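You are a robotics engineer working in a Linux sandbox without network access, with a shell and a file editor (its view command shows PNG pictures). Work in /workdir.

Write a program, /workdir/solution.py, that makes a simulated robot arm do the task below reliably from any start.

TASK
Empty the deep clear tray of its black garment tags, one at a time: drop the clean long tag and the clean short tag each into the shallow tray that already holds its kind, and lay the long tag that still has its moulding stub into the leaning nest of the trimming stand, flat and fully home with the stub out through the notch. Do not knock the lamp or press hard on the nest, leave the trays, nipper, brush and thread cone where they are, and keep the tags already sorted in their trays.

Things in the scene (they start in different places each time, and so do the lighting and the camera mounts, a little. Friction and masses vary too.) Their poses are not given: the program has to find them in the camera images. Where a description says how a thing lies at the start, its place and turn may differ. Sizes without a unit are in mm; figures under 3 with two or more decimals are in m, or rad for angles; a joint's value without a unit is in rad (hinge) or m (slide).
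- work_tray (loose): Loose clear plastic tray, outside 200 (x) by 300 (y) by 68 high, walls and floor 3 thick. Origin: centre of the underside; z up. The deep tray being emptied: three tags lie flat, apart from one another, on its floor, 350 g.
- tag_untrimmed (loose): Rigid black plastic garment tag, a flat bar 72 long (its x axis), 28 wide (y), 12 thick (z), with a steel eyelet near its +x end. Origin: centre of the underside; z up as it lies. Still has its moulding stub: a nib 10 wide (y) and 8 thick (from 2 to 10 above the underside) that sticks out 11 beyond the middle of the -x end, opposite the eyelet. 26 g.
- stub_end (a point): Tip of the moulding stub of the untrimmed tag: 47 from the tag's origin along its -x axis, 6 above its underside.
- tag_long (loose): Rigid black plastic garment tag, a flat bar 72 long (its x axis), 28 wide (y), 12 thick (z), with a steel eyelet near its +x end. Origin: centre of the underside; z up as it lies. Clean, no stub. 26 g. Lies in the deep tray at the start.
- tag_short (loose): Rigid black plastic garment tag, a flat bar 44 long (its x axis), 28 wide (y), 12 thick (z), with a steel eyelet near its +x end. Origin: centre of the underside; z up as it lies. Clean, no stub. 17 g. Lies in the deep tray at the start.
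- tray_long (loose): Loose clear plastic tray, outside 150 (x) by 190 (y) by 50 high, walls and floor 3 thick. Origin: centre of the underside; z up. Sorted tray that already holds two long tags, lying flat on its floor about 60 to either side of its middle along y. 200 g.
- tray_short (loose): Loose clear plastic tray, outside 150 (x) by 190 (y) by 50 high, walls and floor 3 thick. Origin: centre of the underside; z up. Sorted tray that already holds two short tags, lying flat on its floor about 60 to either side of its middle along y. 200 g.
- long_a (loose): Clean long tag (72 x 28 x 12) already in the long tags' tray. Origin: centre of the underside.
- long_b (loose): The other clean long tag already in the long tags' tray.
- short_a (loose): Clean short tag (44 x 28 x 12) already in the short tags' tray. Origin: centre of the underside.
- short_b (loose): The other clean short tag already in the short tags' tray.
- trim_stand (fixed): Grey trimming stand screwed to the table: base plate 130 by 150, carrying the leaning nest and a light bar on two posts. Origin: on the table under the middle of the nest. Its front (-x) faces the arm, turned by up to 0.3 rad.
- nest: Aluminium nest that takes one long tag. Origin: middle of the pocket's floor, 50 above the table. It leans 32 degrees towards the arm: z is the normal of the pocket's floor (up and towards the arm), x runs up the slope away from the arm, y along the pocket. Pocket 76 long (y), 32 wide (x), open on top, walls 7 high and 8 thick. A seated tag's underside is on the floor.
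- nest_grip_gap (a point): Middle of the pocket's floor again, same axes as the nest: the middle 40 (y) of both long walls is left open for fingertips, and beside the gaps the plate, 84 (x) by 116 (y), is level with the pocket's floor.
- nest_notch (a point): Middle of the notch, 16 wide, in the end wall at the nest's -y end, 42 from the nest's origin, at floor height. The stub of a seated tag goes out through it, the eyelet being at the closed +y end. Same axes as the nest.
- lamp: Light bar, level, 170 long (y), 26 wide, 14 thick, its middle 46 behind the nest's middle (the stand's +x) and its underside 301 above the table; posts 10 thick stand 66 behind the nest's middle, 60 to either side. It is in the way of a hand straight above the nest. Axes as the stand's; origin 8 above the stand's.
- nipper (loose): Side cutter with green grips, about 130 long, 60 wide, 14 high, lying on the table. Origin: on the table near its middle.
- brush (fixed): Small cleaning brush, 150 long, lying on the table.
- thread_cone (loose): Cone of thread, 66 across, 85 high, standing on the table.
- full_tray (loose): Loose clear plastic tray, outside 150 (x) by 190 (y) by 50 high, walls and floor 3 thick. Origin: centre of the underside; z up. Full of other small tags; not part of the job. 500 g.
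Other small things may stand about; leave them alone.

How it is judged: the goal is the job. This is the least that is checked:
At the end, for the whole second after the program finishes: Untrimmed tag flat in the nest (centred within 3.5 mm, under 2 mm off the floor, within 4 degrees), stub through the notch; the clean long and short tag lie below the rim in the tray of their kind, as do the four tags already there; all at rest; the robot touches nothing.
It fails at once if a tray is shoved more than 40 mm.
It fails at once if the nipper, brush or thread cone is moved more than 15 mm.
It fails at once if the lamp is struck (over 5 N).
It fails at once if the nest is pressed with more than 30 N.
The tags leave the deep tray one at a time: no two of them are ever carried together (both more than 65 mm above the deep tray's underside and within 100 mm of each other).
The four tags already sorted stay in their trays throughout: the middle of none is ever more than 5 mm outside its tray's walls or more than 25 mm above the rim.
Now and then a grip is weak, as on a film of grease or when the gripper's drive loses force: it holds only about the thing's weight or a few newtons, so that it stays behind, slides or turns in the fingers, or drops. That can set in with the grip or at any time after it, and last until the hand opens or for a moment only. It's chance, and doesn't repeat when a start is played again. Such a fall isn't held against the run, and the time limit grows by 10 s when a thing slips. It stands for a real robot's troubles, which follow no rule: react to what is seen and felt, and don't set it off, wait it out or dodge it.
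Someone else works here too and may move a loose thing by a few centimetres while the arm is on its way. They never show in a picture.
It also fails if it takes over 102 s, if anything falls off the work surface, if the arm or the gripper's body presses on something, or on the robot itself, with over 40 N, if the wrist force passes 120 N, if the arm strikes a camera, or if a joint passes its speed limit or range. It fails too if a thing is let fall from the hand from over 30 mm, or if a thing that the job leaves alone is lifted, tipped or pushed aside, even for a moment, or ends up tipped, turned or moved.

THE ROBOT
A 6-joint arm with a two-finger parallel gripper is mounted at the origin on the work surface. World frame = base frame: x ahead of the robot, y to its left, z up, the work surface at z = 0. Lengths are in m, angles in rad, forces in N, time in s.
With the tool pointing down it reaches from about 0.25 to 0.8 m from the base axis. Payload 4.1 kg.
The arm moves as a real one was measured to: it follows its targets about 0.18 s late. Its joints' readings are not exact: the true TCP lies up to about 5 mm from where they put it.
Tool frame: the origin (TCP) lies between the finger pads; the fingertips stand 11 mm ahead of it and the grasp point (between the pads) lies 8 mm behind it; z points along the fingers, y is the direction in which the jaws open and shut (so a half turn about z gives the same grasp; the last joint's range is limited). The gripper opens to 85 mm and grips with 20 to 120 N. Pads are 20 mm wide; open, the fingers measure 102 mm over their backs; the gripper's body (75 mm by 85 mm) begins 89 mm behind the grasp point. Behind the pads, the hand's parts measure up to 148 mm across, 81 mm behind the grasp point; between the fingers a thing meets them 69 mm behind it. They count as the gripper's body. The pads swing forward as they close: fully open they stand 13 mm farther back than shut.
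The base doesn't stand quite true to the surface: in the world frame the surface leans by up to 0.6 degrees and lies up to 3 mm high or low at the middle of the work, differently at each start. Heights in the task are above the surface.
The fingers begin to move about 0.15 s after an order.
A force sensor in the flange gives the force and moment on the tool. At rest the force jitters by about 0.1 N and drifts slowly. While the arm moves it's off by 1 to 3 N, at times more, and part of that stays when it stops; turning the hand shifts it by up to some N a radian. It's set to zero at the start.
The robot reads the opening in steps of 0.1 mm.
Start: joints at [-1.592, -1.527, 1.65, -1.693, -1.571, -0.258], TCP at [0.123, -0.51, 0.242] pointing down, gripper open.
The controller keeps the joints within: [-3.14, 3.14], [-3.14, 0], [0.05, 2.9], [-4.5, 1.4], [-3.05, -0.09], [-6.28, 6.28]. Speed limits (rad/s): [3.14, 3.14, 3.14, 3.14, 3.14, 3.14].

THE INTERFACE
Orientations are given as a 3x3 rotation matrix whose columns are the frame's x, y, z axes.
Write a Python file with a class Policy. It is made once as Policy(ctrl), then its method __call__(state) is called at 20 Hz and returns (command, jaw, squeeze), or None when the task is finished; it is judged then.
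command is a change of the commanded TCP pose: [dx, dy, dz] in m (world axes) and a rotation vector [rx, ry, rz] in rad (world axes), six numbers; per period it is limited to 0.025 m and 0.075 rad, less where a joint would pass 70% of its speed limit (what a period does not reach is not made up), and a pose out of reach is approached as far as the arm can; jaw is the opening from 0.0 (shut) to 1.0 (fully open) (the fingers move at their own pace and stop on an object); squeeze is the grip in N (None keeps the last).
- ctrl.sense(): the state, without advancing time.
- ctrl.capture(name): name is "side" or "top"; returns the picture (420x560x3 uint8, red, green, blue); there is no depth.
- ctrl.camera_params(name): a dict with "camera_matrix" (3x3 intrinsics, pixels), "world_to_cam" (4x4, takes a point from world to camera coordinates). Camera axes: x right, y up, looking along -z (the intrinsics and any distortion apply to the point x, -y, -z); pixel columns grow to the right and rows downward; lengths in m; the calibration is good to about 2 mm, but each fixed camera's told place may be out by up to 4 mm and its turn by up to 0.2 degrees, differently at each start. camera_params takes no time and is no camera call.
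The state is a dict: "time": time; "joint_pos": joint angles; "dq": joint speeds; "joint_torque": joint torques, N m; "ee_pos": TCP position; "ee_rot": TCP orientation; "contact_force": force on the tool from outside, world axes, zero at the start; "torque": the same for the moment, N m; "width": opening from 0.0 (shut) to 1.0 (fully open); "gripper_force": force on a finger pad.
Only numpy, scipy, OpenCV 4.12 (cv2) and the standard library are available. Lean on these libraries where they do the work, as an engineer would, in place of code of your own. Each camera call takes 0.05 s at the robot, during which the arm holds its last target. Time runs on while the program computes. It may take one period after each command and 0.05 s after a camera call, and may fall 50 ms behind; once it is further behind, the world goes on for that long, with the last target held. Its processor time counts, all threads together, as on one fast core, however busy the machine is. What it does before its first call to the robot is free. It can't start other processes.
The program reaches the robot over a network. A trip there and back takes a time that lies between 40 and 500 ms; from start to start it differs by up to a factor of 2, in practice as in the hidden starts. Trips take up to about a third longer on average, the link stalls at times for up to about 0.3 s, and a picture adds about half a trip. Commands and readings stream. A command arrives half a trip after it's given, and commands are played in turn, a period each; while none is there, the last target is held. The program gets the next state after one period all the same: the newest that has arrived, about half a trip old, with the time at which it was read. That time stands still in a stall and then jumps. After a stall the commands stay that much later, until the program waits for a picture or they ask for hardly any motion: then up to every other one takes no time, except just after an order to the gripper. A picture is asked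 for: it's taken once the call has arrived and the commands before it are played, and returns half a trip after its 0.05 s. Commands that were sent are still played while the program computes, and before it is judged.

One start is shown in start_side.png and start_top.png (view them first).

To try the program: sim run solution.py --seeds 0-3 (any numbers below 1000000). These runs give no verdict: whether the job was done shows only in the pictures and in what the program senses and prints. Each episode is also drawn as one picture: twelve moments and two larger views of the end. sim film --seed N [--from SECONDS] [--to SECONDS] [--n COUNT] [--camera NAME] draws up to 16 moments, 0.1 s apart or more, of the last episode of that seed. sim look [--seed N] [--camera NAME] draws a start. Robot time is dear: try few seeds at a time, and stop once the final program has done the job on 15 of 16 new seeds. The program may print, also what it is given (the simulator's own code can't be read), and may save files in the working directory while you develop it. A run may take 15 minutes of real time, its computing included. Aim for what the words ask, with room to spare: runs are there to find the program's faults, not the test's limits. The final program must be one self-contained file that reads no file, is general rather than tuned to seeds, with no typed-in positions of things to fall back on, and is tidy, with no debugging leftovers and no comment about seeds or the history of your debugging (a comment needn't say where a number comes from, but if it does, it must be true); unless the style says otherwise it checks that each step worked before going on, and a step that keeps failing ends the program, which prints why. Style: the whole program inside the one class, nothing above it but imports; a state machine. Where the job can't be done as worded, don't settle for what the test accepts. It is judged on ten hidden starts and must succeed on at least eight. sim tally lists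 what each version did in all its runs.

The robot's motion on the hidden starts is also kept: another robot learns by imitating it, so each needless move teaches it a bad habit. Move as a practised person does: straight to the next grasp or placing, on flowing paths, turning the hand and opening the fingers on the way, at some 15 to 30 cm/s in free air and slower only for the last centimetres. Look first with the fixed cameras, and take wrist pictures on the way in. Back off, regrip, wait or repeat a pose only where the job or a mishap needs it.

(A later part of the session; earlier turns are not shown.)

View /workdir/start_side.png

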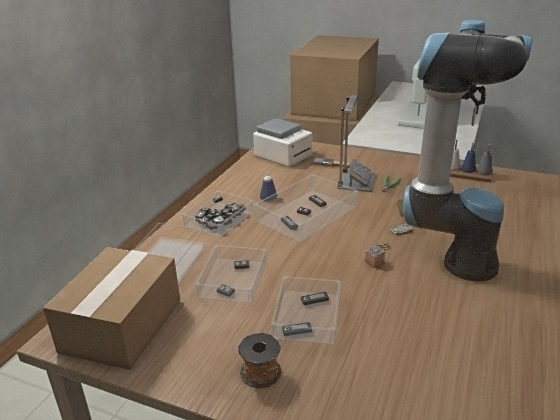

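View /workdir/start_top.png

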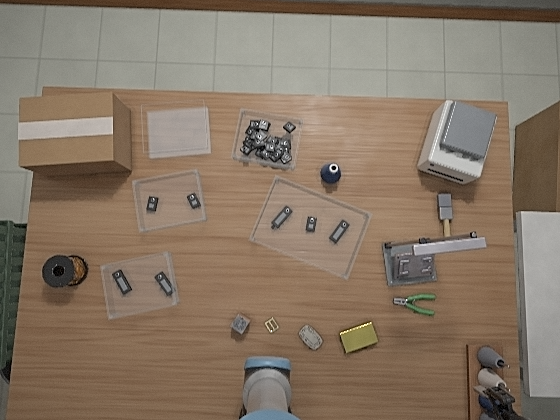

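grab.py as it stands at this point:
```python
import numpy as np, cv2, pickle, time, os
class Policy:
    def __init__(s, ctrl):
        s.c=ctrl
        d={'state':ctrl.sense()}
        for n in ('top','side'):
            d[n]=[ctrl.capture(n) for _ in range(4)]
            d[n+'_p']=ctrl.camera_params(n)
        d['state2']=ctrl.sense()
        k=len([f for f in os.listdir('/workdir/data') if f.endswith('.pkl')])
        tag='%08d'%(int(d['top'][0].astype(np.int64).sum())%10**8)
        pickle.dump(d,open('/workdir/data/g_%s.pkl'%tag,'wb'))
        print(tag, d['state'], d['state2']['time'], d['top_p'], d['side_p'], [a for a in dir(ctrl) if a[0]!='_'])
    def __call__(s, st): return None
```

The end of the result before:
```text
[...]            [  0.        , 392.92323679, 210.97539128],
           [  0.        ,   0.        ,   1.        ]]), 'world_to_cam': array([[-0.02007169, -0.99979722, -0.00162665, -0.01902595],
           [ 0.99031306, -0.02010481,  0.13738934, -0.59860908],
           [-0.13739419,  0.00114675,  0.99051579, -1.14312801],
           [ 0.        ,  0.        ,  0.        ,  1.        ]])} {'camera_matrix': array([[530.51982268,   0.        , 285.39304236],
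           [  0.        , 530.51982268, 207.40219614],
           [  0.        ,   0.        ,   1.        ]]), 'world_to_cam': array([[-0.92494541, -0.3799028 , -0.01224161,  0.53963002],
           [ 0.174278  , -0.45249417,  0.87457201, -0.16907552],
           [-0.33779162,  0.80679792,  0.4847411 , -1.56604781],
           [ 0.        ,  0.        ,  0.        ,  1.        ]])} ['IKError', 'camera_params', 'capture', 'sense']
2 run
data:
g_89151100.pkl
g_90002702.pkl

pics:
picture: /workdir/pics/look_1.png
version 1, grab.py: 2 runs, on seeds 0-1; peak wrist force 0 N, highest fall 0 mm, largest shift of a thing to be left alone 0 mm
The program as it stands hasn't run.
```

```bash
cd /workdir; cat > v.py <<'E'
import pickle,cv2,numpy as np,sys
d=pickle.load(open('data/g_90002702.pkl','rb'))
for n in ('top','side'):
    a=np.array(d[n]).astype(float)
    print(n,a.std(0,ddof=1).mean())
    m=a.mean(0)
    cv2.imwrite(f'pics/{n}.png',cv2.resize(m[...,::-1],None,fx=3,fy=3,interpolation=cv2.INTER_CUBIC))
E
python3 v.py
```

View /workdir/pics/top.png

View /workdir/pics/side.png

View /workdir/pics/look_1.png

```text
top 1.8511332166776975
side 1.834607484442474
[ WARN:0@0.157] global loadsave.cpp:1063 imwrite_ Unsupported depth image for selected encoder is fallbacked to CV_8U.
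```

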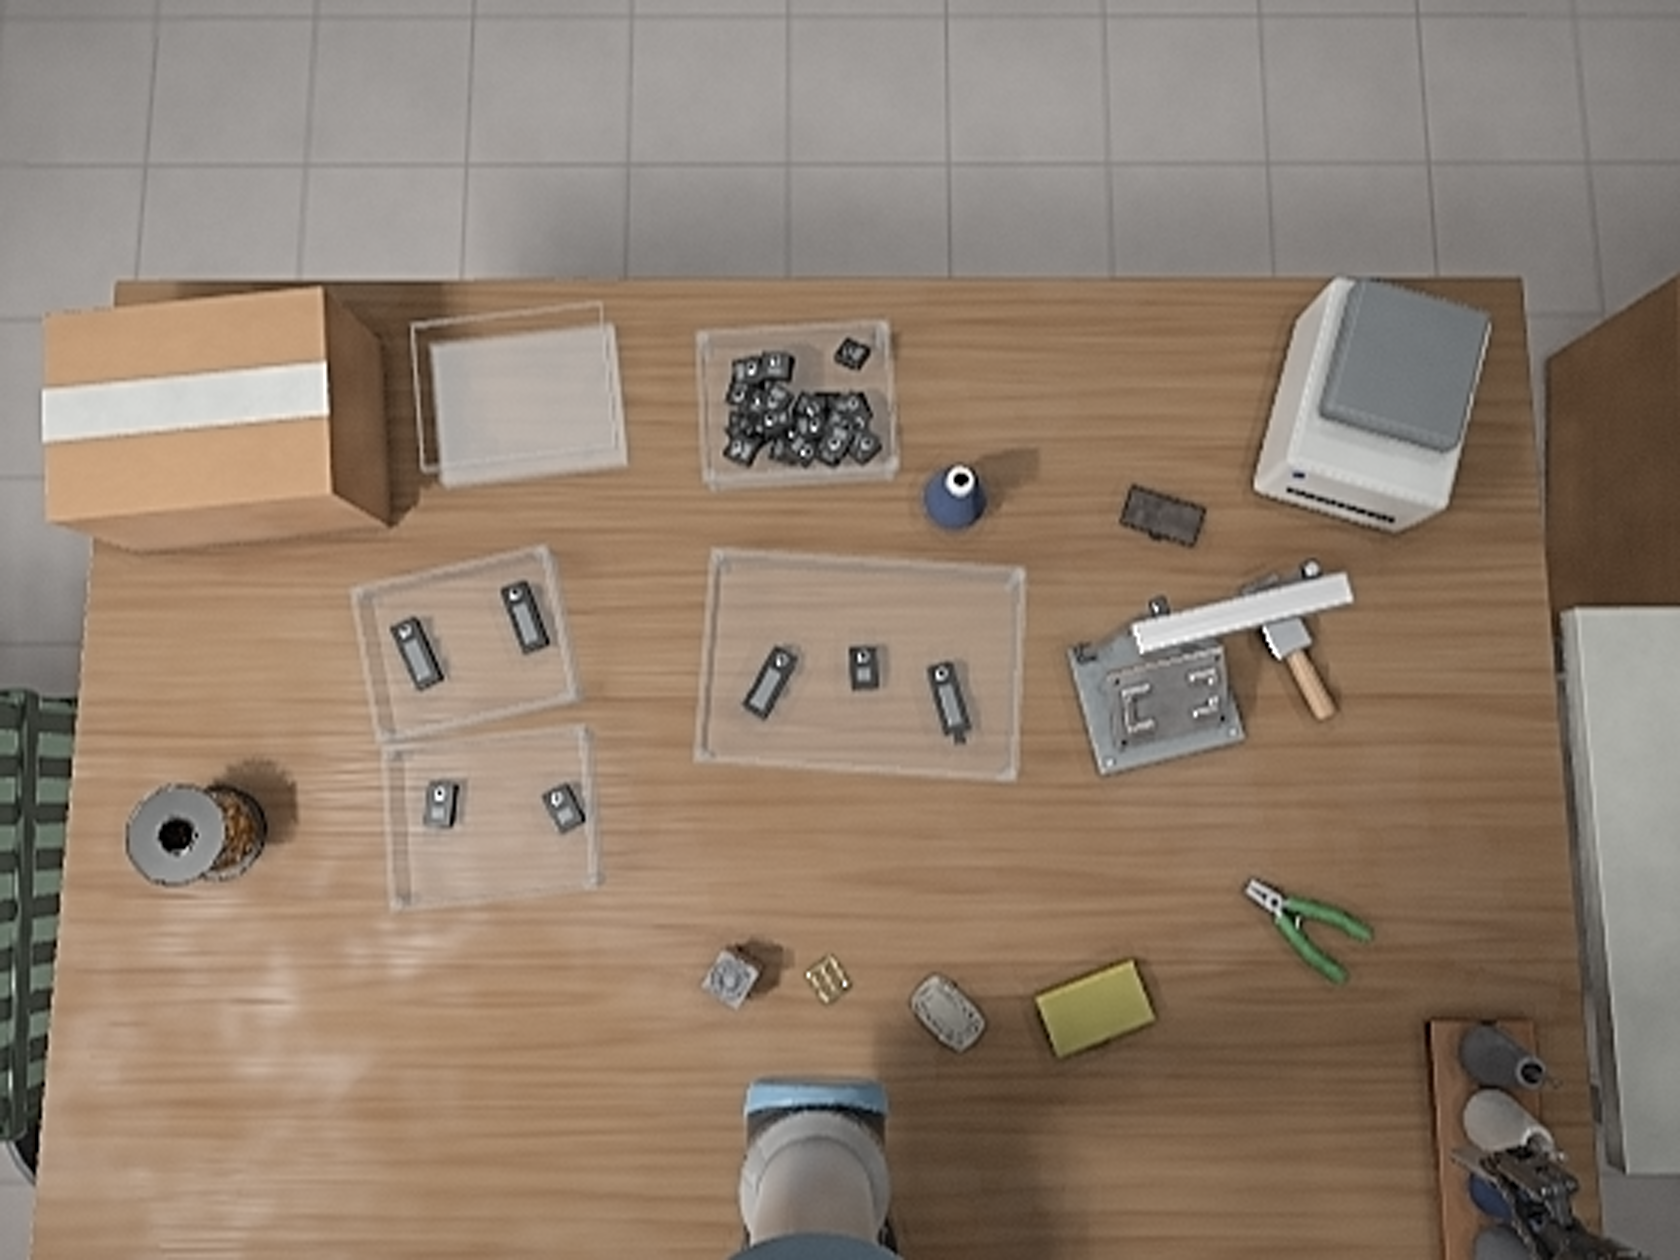

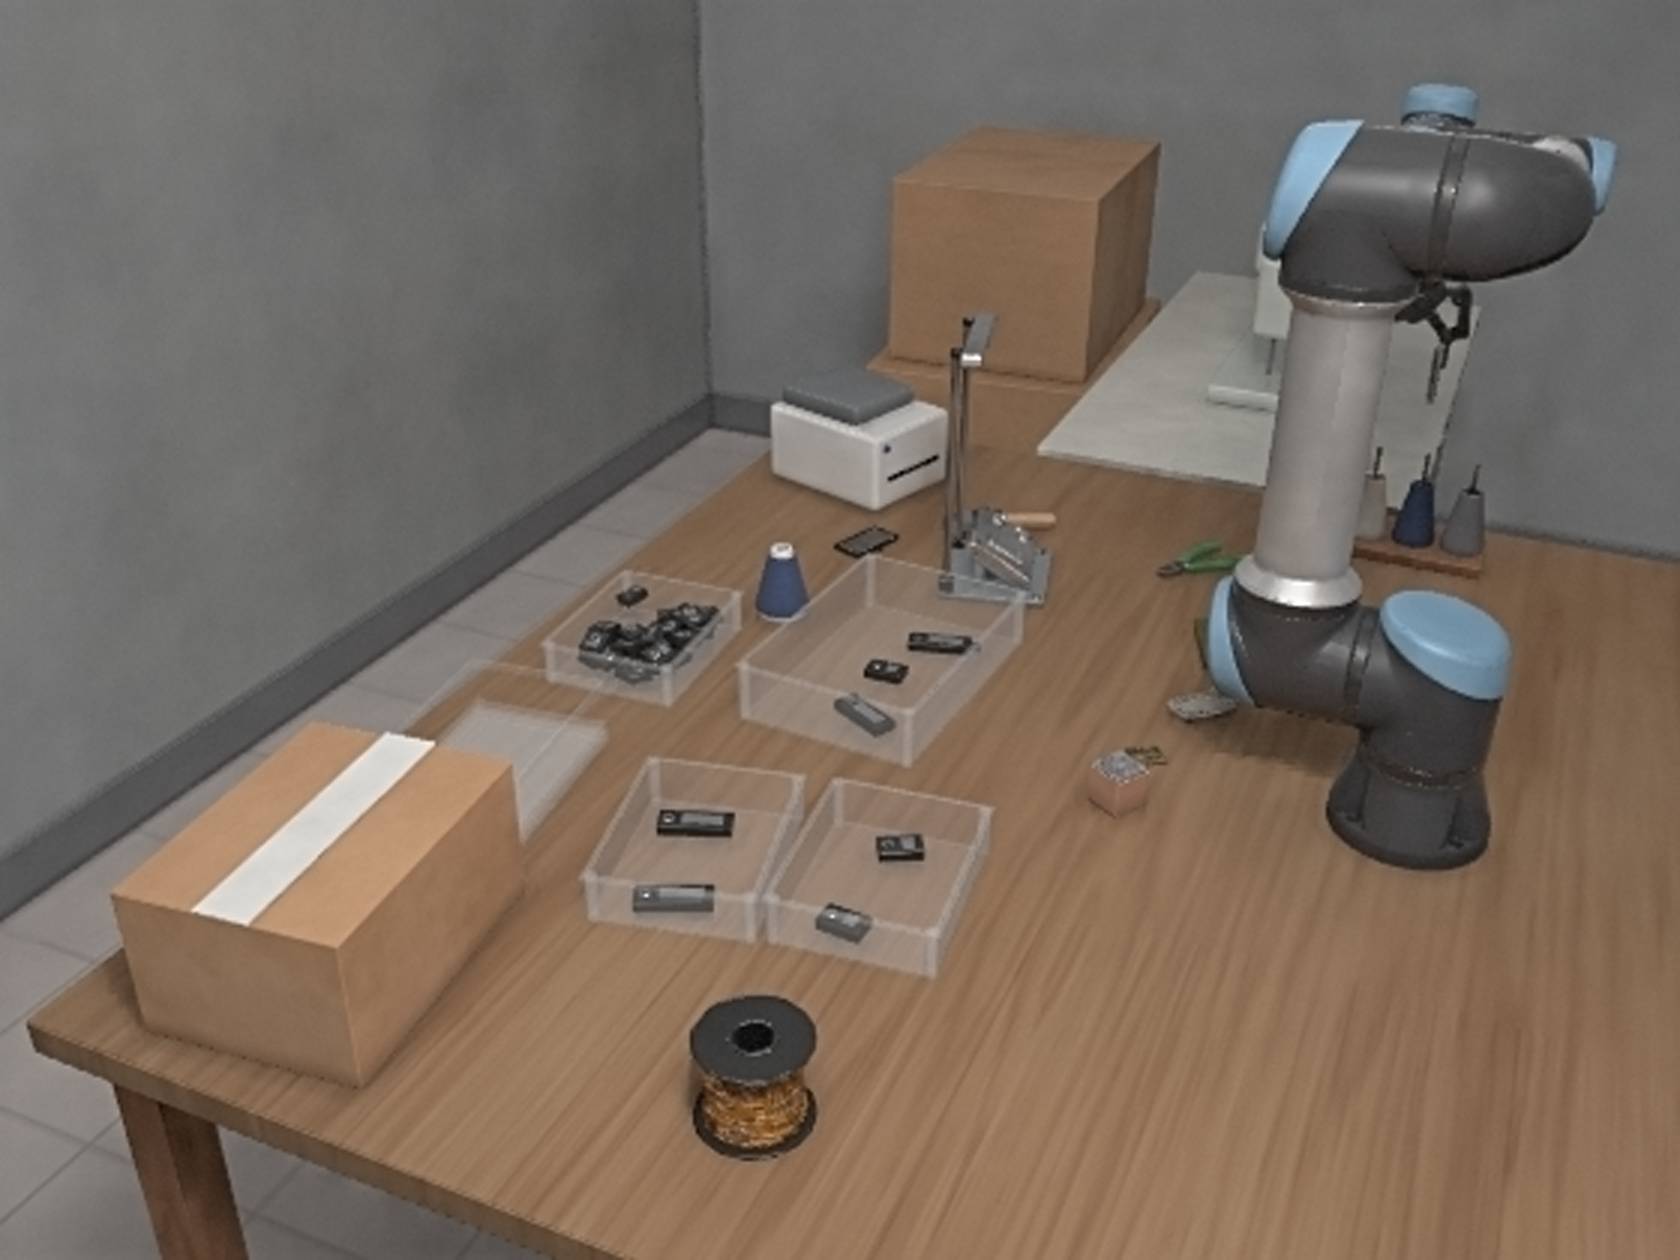

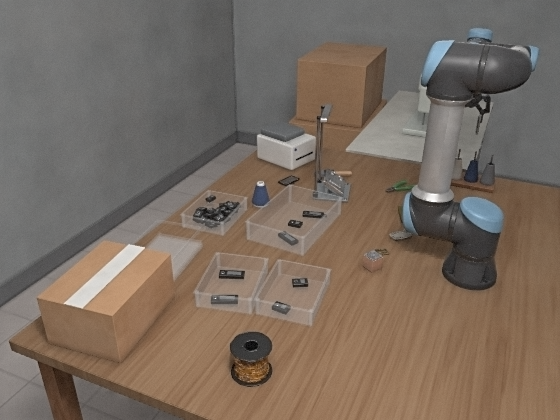

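```bash
cd /workdir; sed -i 's/range(4)/range(2)/; s/print(tag.*/print(tag)/' grab.py; sim run grab.py --seeds 2-15 | grep -A2 -v peaks | grep -E "seed|^ +[0-9]{8}" | paste - - | tee data/map.txt
cat > v.py <<'E'
import pickle,cv2,numpy as np,sys,glob,re
m={0:'90002702',1:'89151100'}
for l in open('data/map.txt'):
    m[int(re.search(r'seed (\d+)',l)[1])]=l.split()[-1]
import shutil
for k,v in m.items(): shutil.move(f'data/g_{v}.pkl',f'data/s{k}.pkl')
for j in range(2):
  ims=[pickle.load(open(f'data/s{k}.pkl','rb'))['top'][0][60:380] for k in range(j*9,min(16,j*9+9))]
  while len(ims)<9: ims.append(ims[0]*0)
  cv2.imwrite(f'pics/m{j}.png',np.vstack([np.hstack(ims[i:i+3]) for i in (0,3,6)])[...,::-1])
E
python3 v.py
```

View /workdir/pics/m0.png

View /workdir/pics/m1.png

```text
seed 2: ran (2.33 s)	    75906432
seed 3: ran (2.24 s)	    85953109
seed 4: ran (2.07 s)	    82741726
seed 5: ran (1.97 s)	    76312848
seed 6: ran (1.93 s)	    75412368
seed 7: ran (1.99 s)	    86617286
seed 8: ran (2.16 s)	    75180403
seed 9: ran (1.98 s)	    83975156
seed 10: ran (2.19 s)	    76007175
seed 11: ran (2.23 s)	    89802633
seed 12: ran (2.15 s)	    84381171
seed 13: ran (1.95 s)	    78496249
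seed 14: ran (2.18 s)	    77004330
seed 15: ran (2.15 s)	    87182707
```

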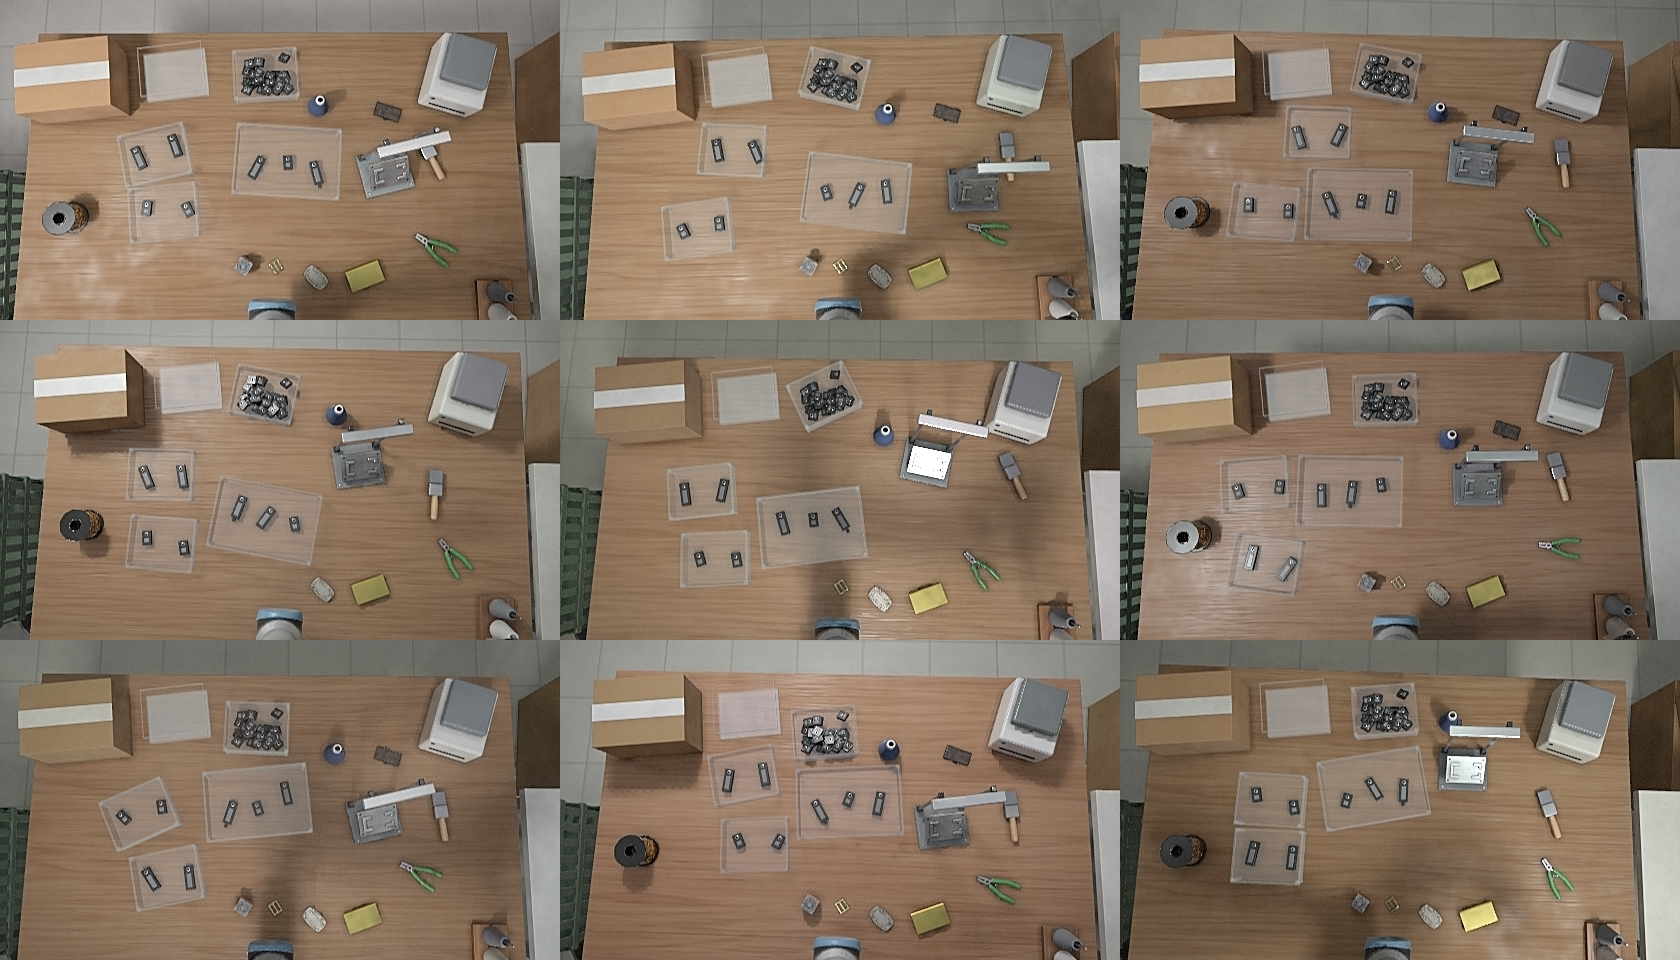

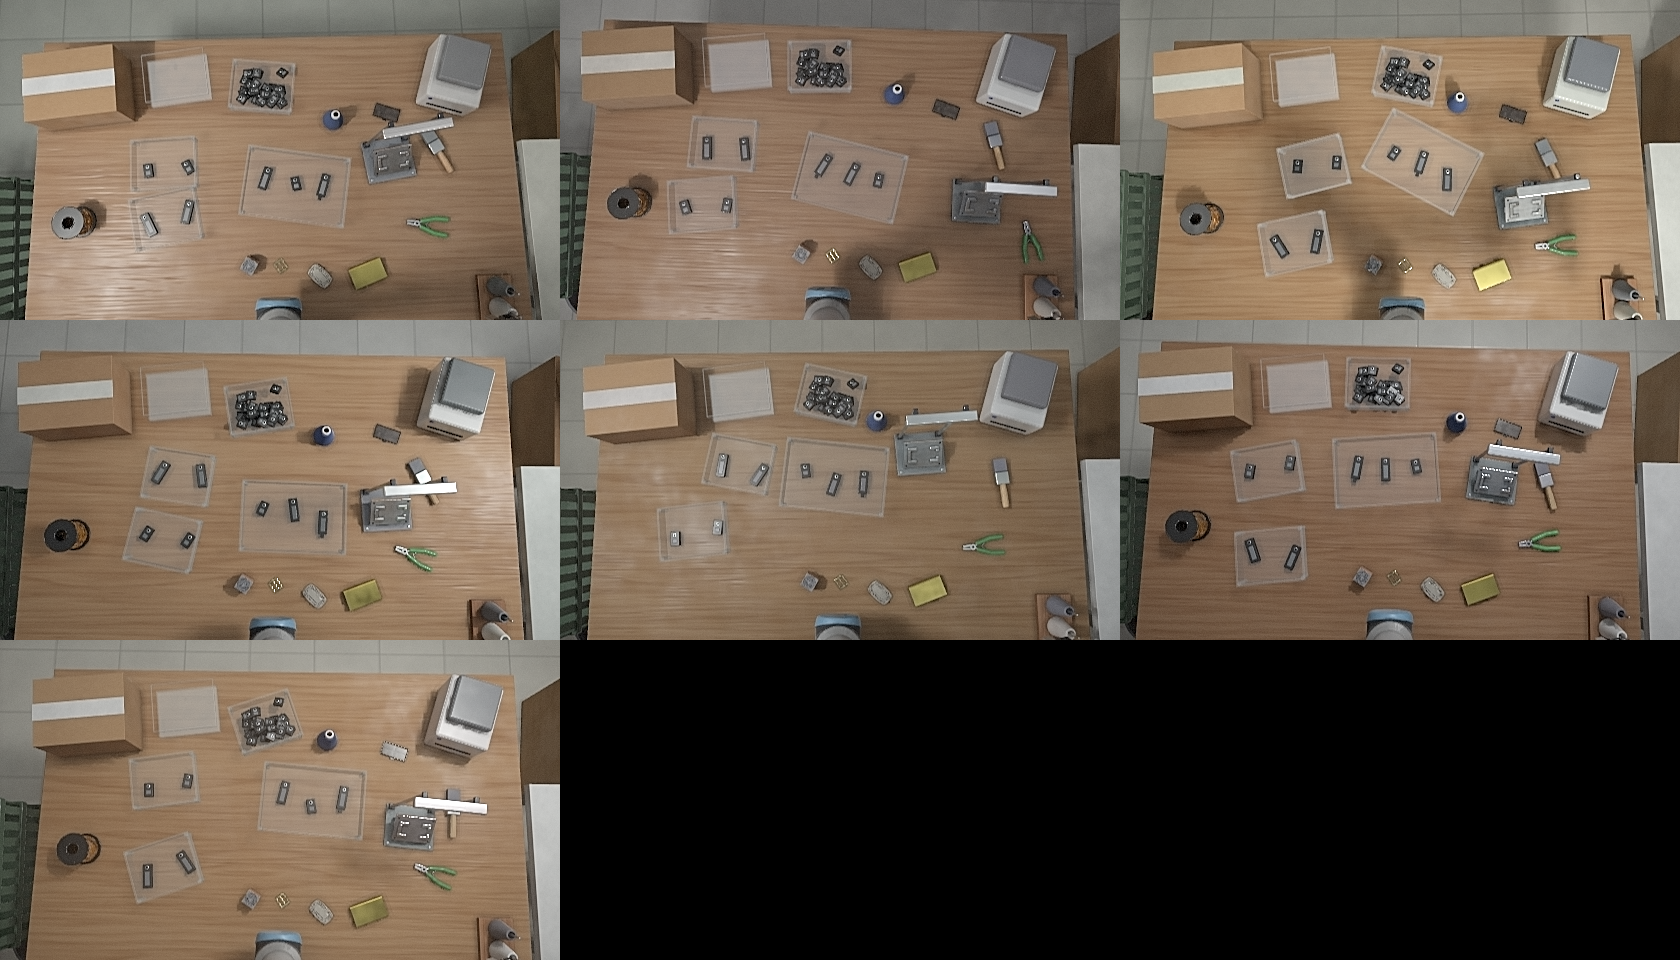

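```bash
cd /workdir; cat > lib.py <<'E'
import pickle,cv2,numpy as np
def load(k): return pickle.load(open(f'/workdir/data/s{k}.pkl','rb'))
def Pm(p): return p['camera_matrix']@np.diag([1,-1,-1.])@p['world_to_cam'][:3]
def proj(P,X):
    X=np.asarray(X,float); h=X@P[:,:3].T+P[:,3]; return h[...,:2]/h[...,2:]
def back(P,uv,z):
    H=np.c_[P[:,0],P[:,1],P[:,2]*z+P[:,3]]; h=np.linalg.solve(H,[uv[0],uv[1],1]); return np.r_[h[:2]/h[2],z]
def fk(q):
    d=[.1625,0,0,.1333,.0997,.0996];a=[0,-.425,-.3922,0,0,0];al=[np.pi/2,0,0,np.pi/2,-np.pi/2,0]
    T=np.diag([-1,-1,1,1.]);o=[]
    for i in range(6):
        c,s,ca,sa=np.cos(q[i]),np.sin(q[i]),np.cos(al[i]),np.sin(al[i])
        T=T@np.array([[c,-s*ca,s*sa,a[i]*c],[s,c*ca,-c*sa,a[i]*s],[0,sa,ca,d[i]],[0,0,0,1]]);o.append(T)
    return o
E
cat > v.py <<'E'
from lib import *
np.set_printoptions(precision=4,suppress=True)
d=load(0);s=d['state'];F=fk(s['joint_pos'])
for T in F: print(T[:3,3])
print(F[-1][:3,:3].T@(s['ee_pos']-F[-1][:3,3]),F[-1][:3,:3].T@s['ee_rot'])
for n in('top','side'): print(np.linalg.inv(d[n+'_p']['world_to_cam'])[:3,3])
cs={0:(387,232),2:(353,222),4:(366,203),8:(345,189),13:(361,193),14:(373,221)}
rows=[];r2=[]
for k,c in cs.items():
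    d=load(k);im=np.mean(d['top'],0).astype(np.uint8)
    rows.append(cv2.resize(im[c[1]-45:c[1]+35,c[0]-35:c[0]+45],None,fx=7,fy=7,interpolation=cv2.INTER_CUBIC))
    X=back(Pm(d['top_p']),c,.03);c=proj(Pm(d['side_p']),X).astype(int);im=np.mean(d['side'],0).astype(np.uint8)
    r2.append(cv2.resize(im[c[1]-35:c[1]+25,c[0]-30:c[0]+30],(560,560),interpolation=cv2.INTER_CUBIC))
cv2.imwrite('pics/a.png',np.vstack([np.hstack(rows[:3]),np.hstack(rows[3:])])[...,::-1])
cv2.imwrite('pics/b.png',np.vstack([np.hstack(r2[:3]),np.hstack(r2[3:])])[...,::-1])
d=load(0);a=cv2.resize(np.mean(d['top'],0).astype(np.uint8)[200:260,235:345],None,fx=12,fy=12,interpolation=cv2.INTER_NEAREST)
d=load(13);b=cv2.resize(np.mean(d['top'],0).astype(np.uint8)[185:295,100:210],None,fx=12,fy=12,interpolation=cv2.INTER_CUBIC)
cv2.imwrite('pics/c.png',np.vstack([a,b])[...,::-1])
E
python3 v.py
```

View /workdir/pics/a.png

View /workdir/pics/b.png

View /workdir/pics/c.png

```text
[0.     0.     0.1625]
[-0.0004 -0.0186  0.5871]
[-0.0087 -0.4077  0.5392]
[ 0.1246 -0.4106  0.5392]
[ 0.1224 -0.5102  0.5391]
[ 0.1224 -0.5102  0.4395]
[-0.0007 -0.0003  0.1974] [[ 0.  1.  0.]
 [-1.  0. -0.]
 [-0. -0.  1.]]
[ 0.4406 -0.0469  1.1933]
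[-0.0073  1.3719  0.906 ]
```

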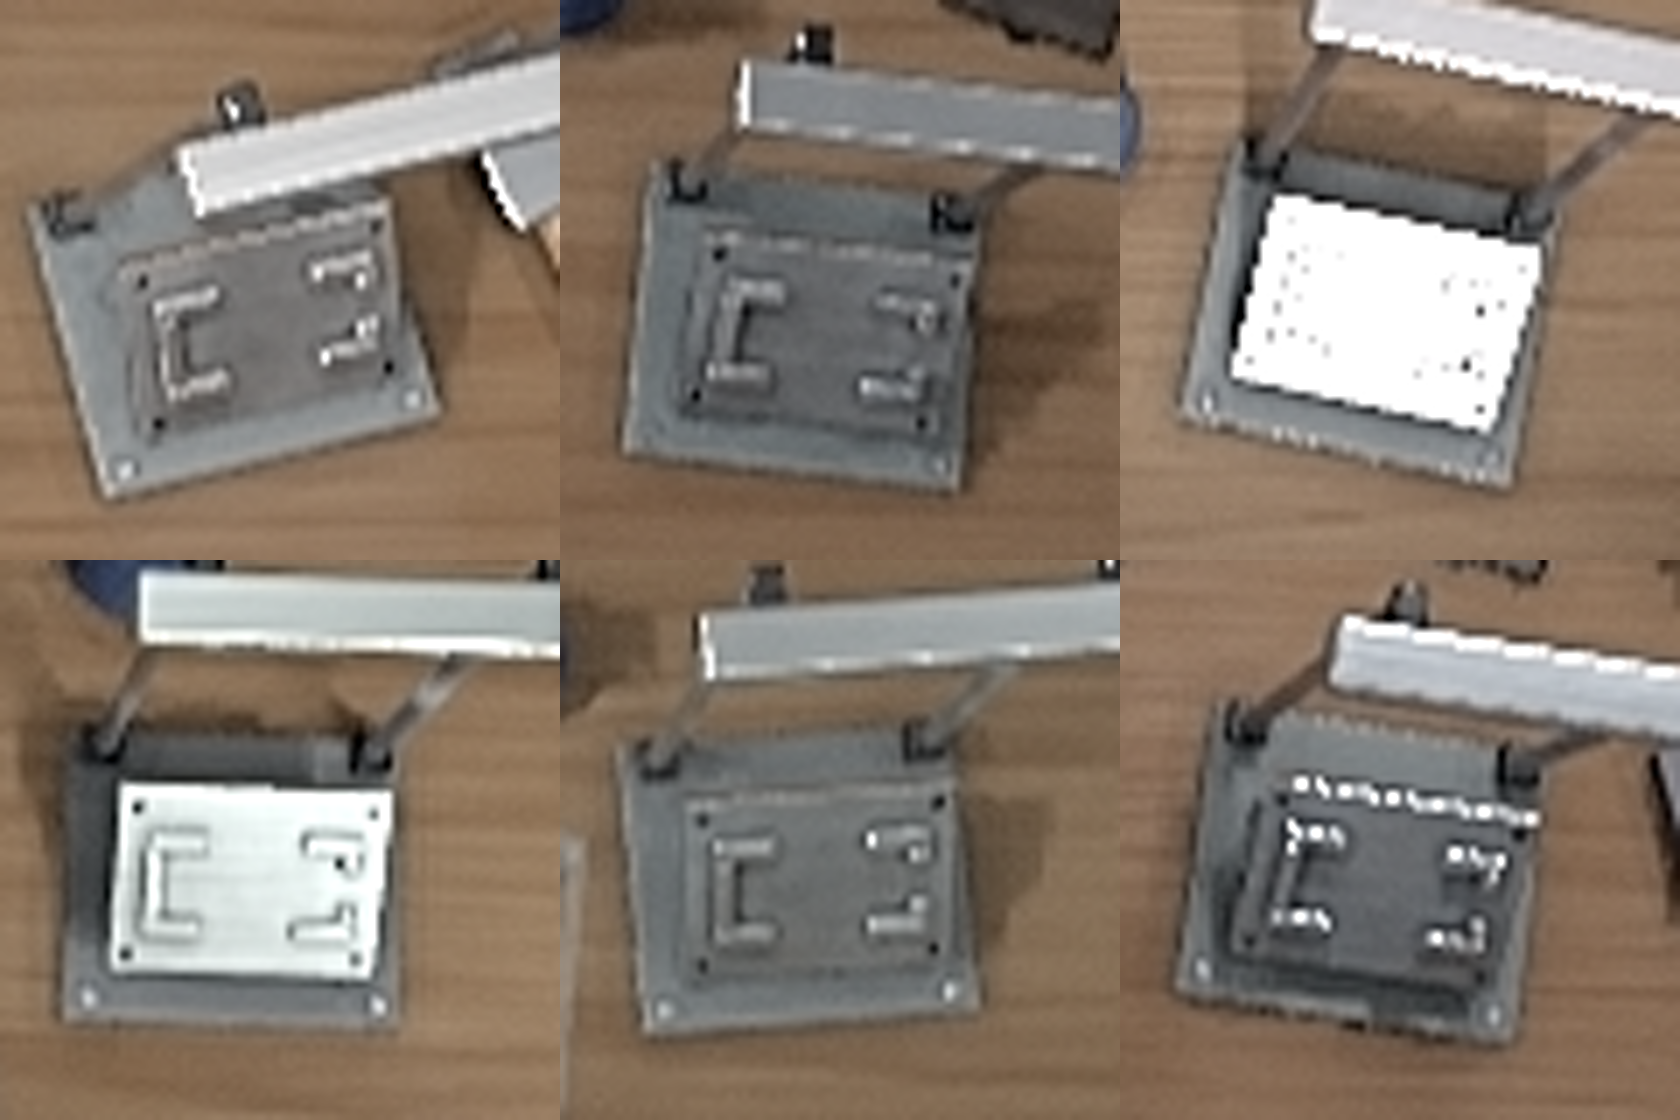

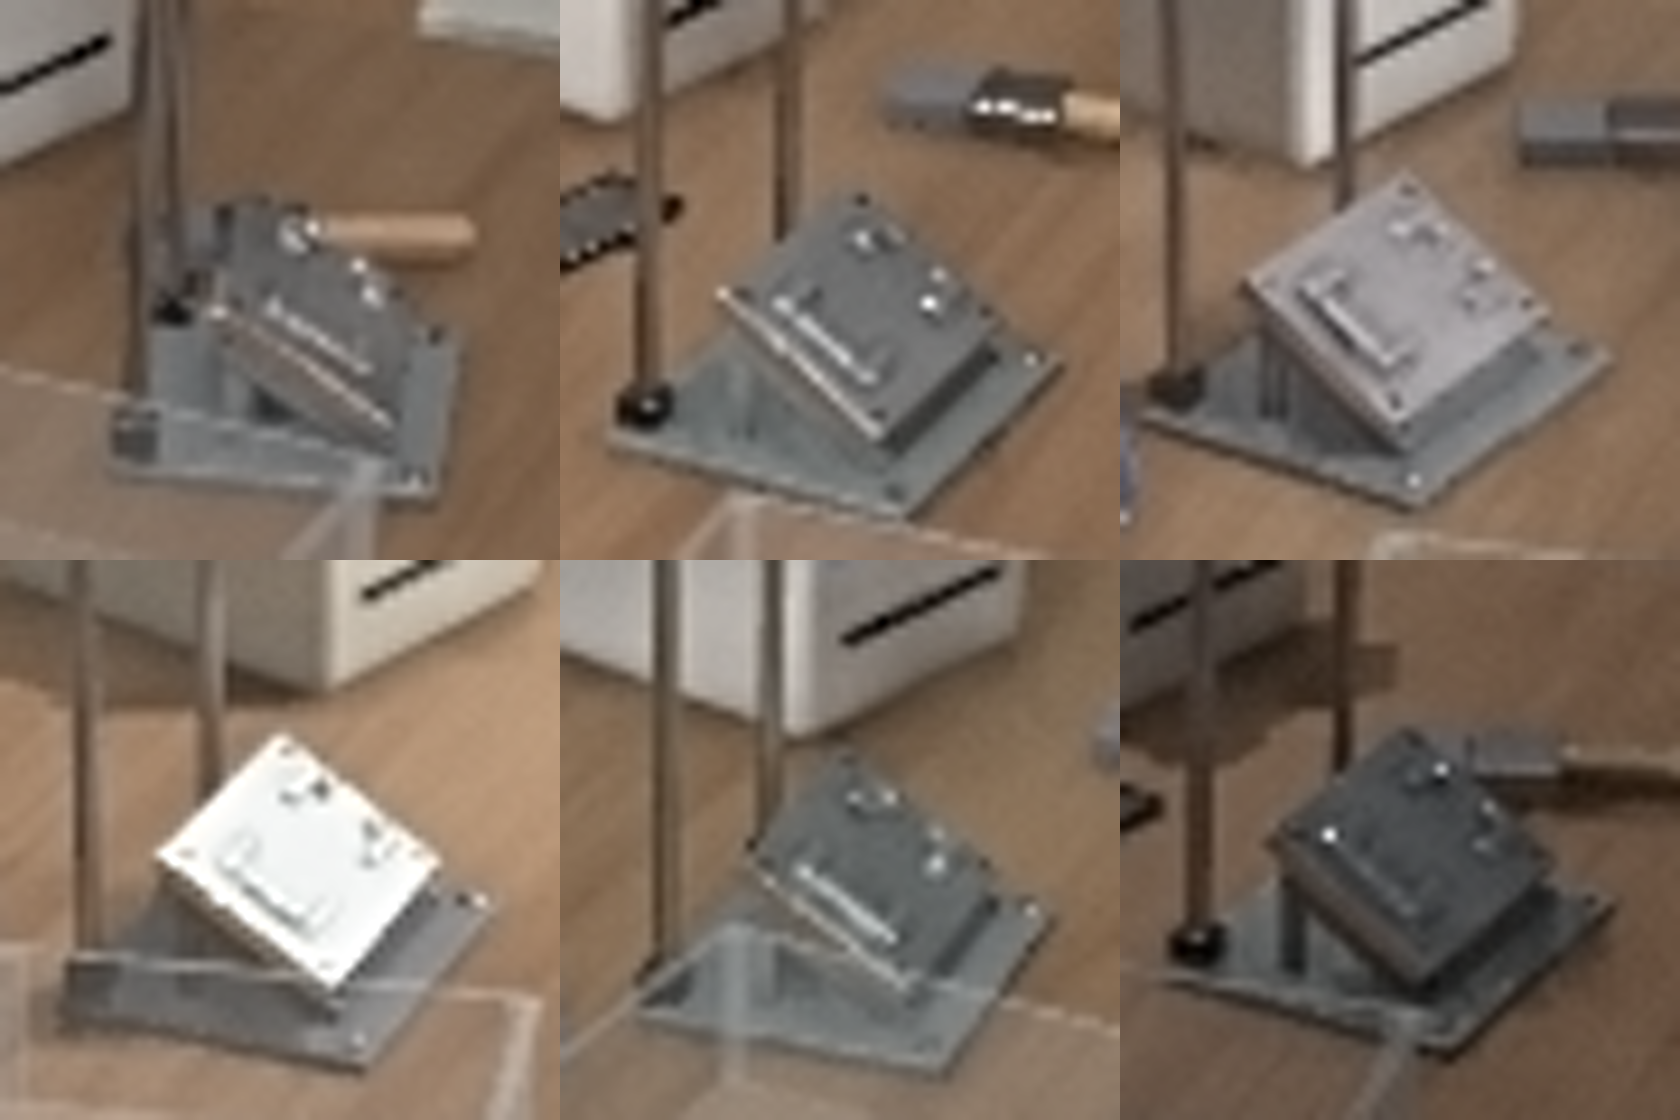

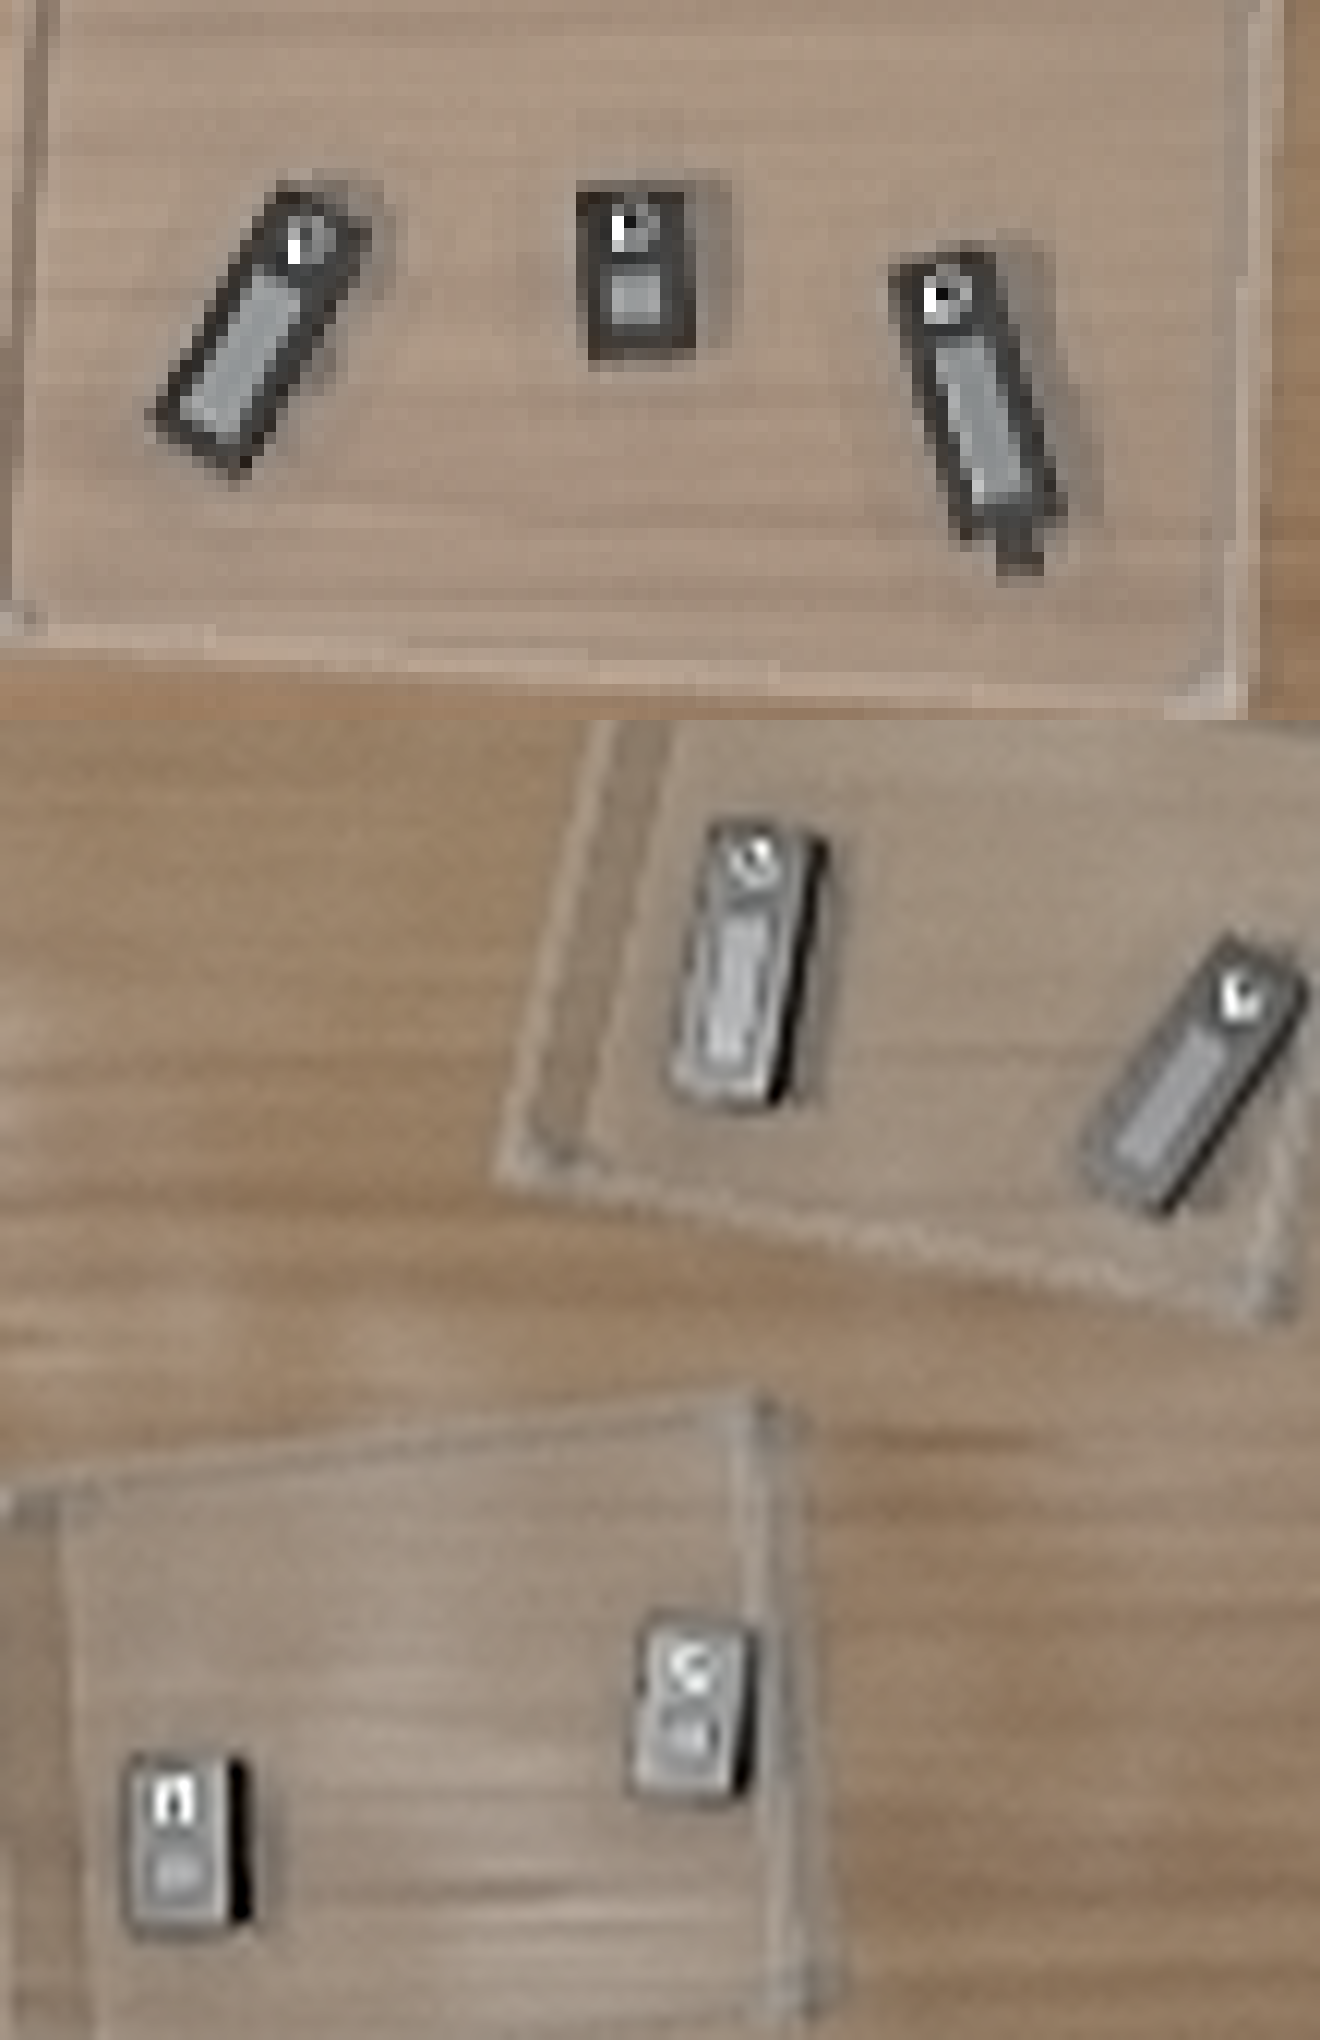

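```bash
cd /workdir; cat > p1.py <<'E'
from lib import *
import time
from scipy import ndimage
X0,Y0,RES,NX,NY=0.15,-0.65,0.003,235,435
def rect(img,P,z,res=RES,x0=X0,y0=Y0,nx=NX,ny=NY):
    H=P@np.array([[0,res,x0],[res,0,y0],[0,0,z],[0,0,1]])
    return cv2.warpPerspective(img,H,(ny,nx),flags=cv2.INTER_LINEAR|cv2.WARP_INVERSE_MAP,borderMode=cv2.BORDER_REPLICATE)
def warm(im): return (im[...,0]-im[...,2])/(im.sum(2)+30)
out=[]
for k in (0,3,5,7,9,13):
    d=load(k);im=d['top'][0].astype(np.float32);P=Pm(d['top_p'])
    w=warm(im);w8=np.clip(w*1000+30,0,255).astype(np.uint8);bg=cv2.medianBlur(w8,31).astype(np.float32)-30
    g=1-w*1000/np.maximum(bg,40)
    b=im[...,2];r=cv2.morphologyEx(np.log(b+10),cv2.MORPH_TOPHAT,np.ones((3,3)))
    out.append(np.hstack([np.clip(g*255,0,255),np.clip(w*1000+30,0,255),np.clip(r*1200,0,255)])[90:350])
cv2.imwrite('pics/a.png',np.vstack(out).astype(np.uint8))
E
python3 p1.py
```

View /workdir/pics/a.png

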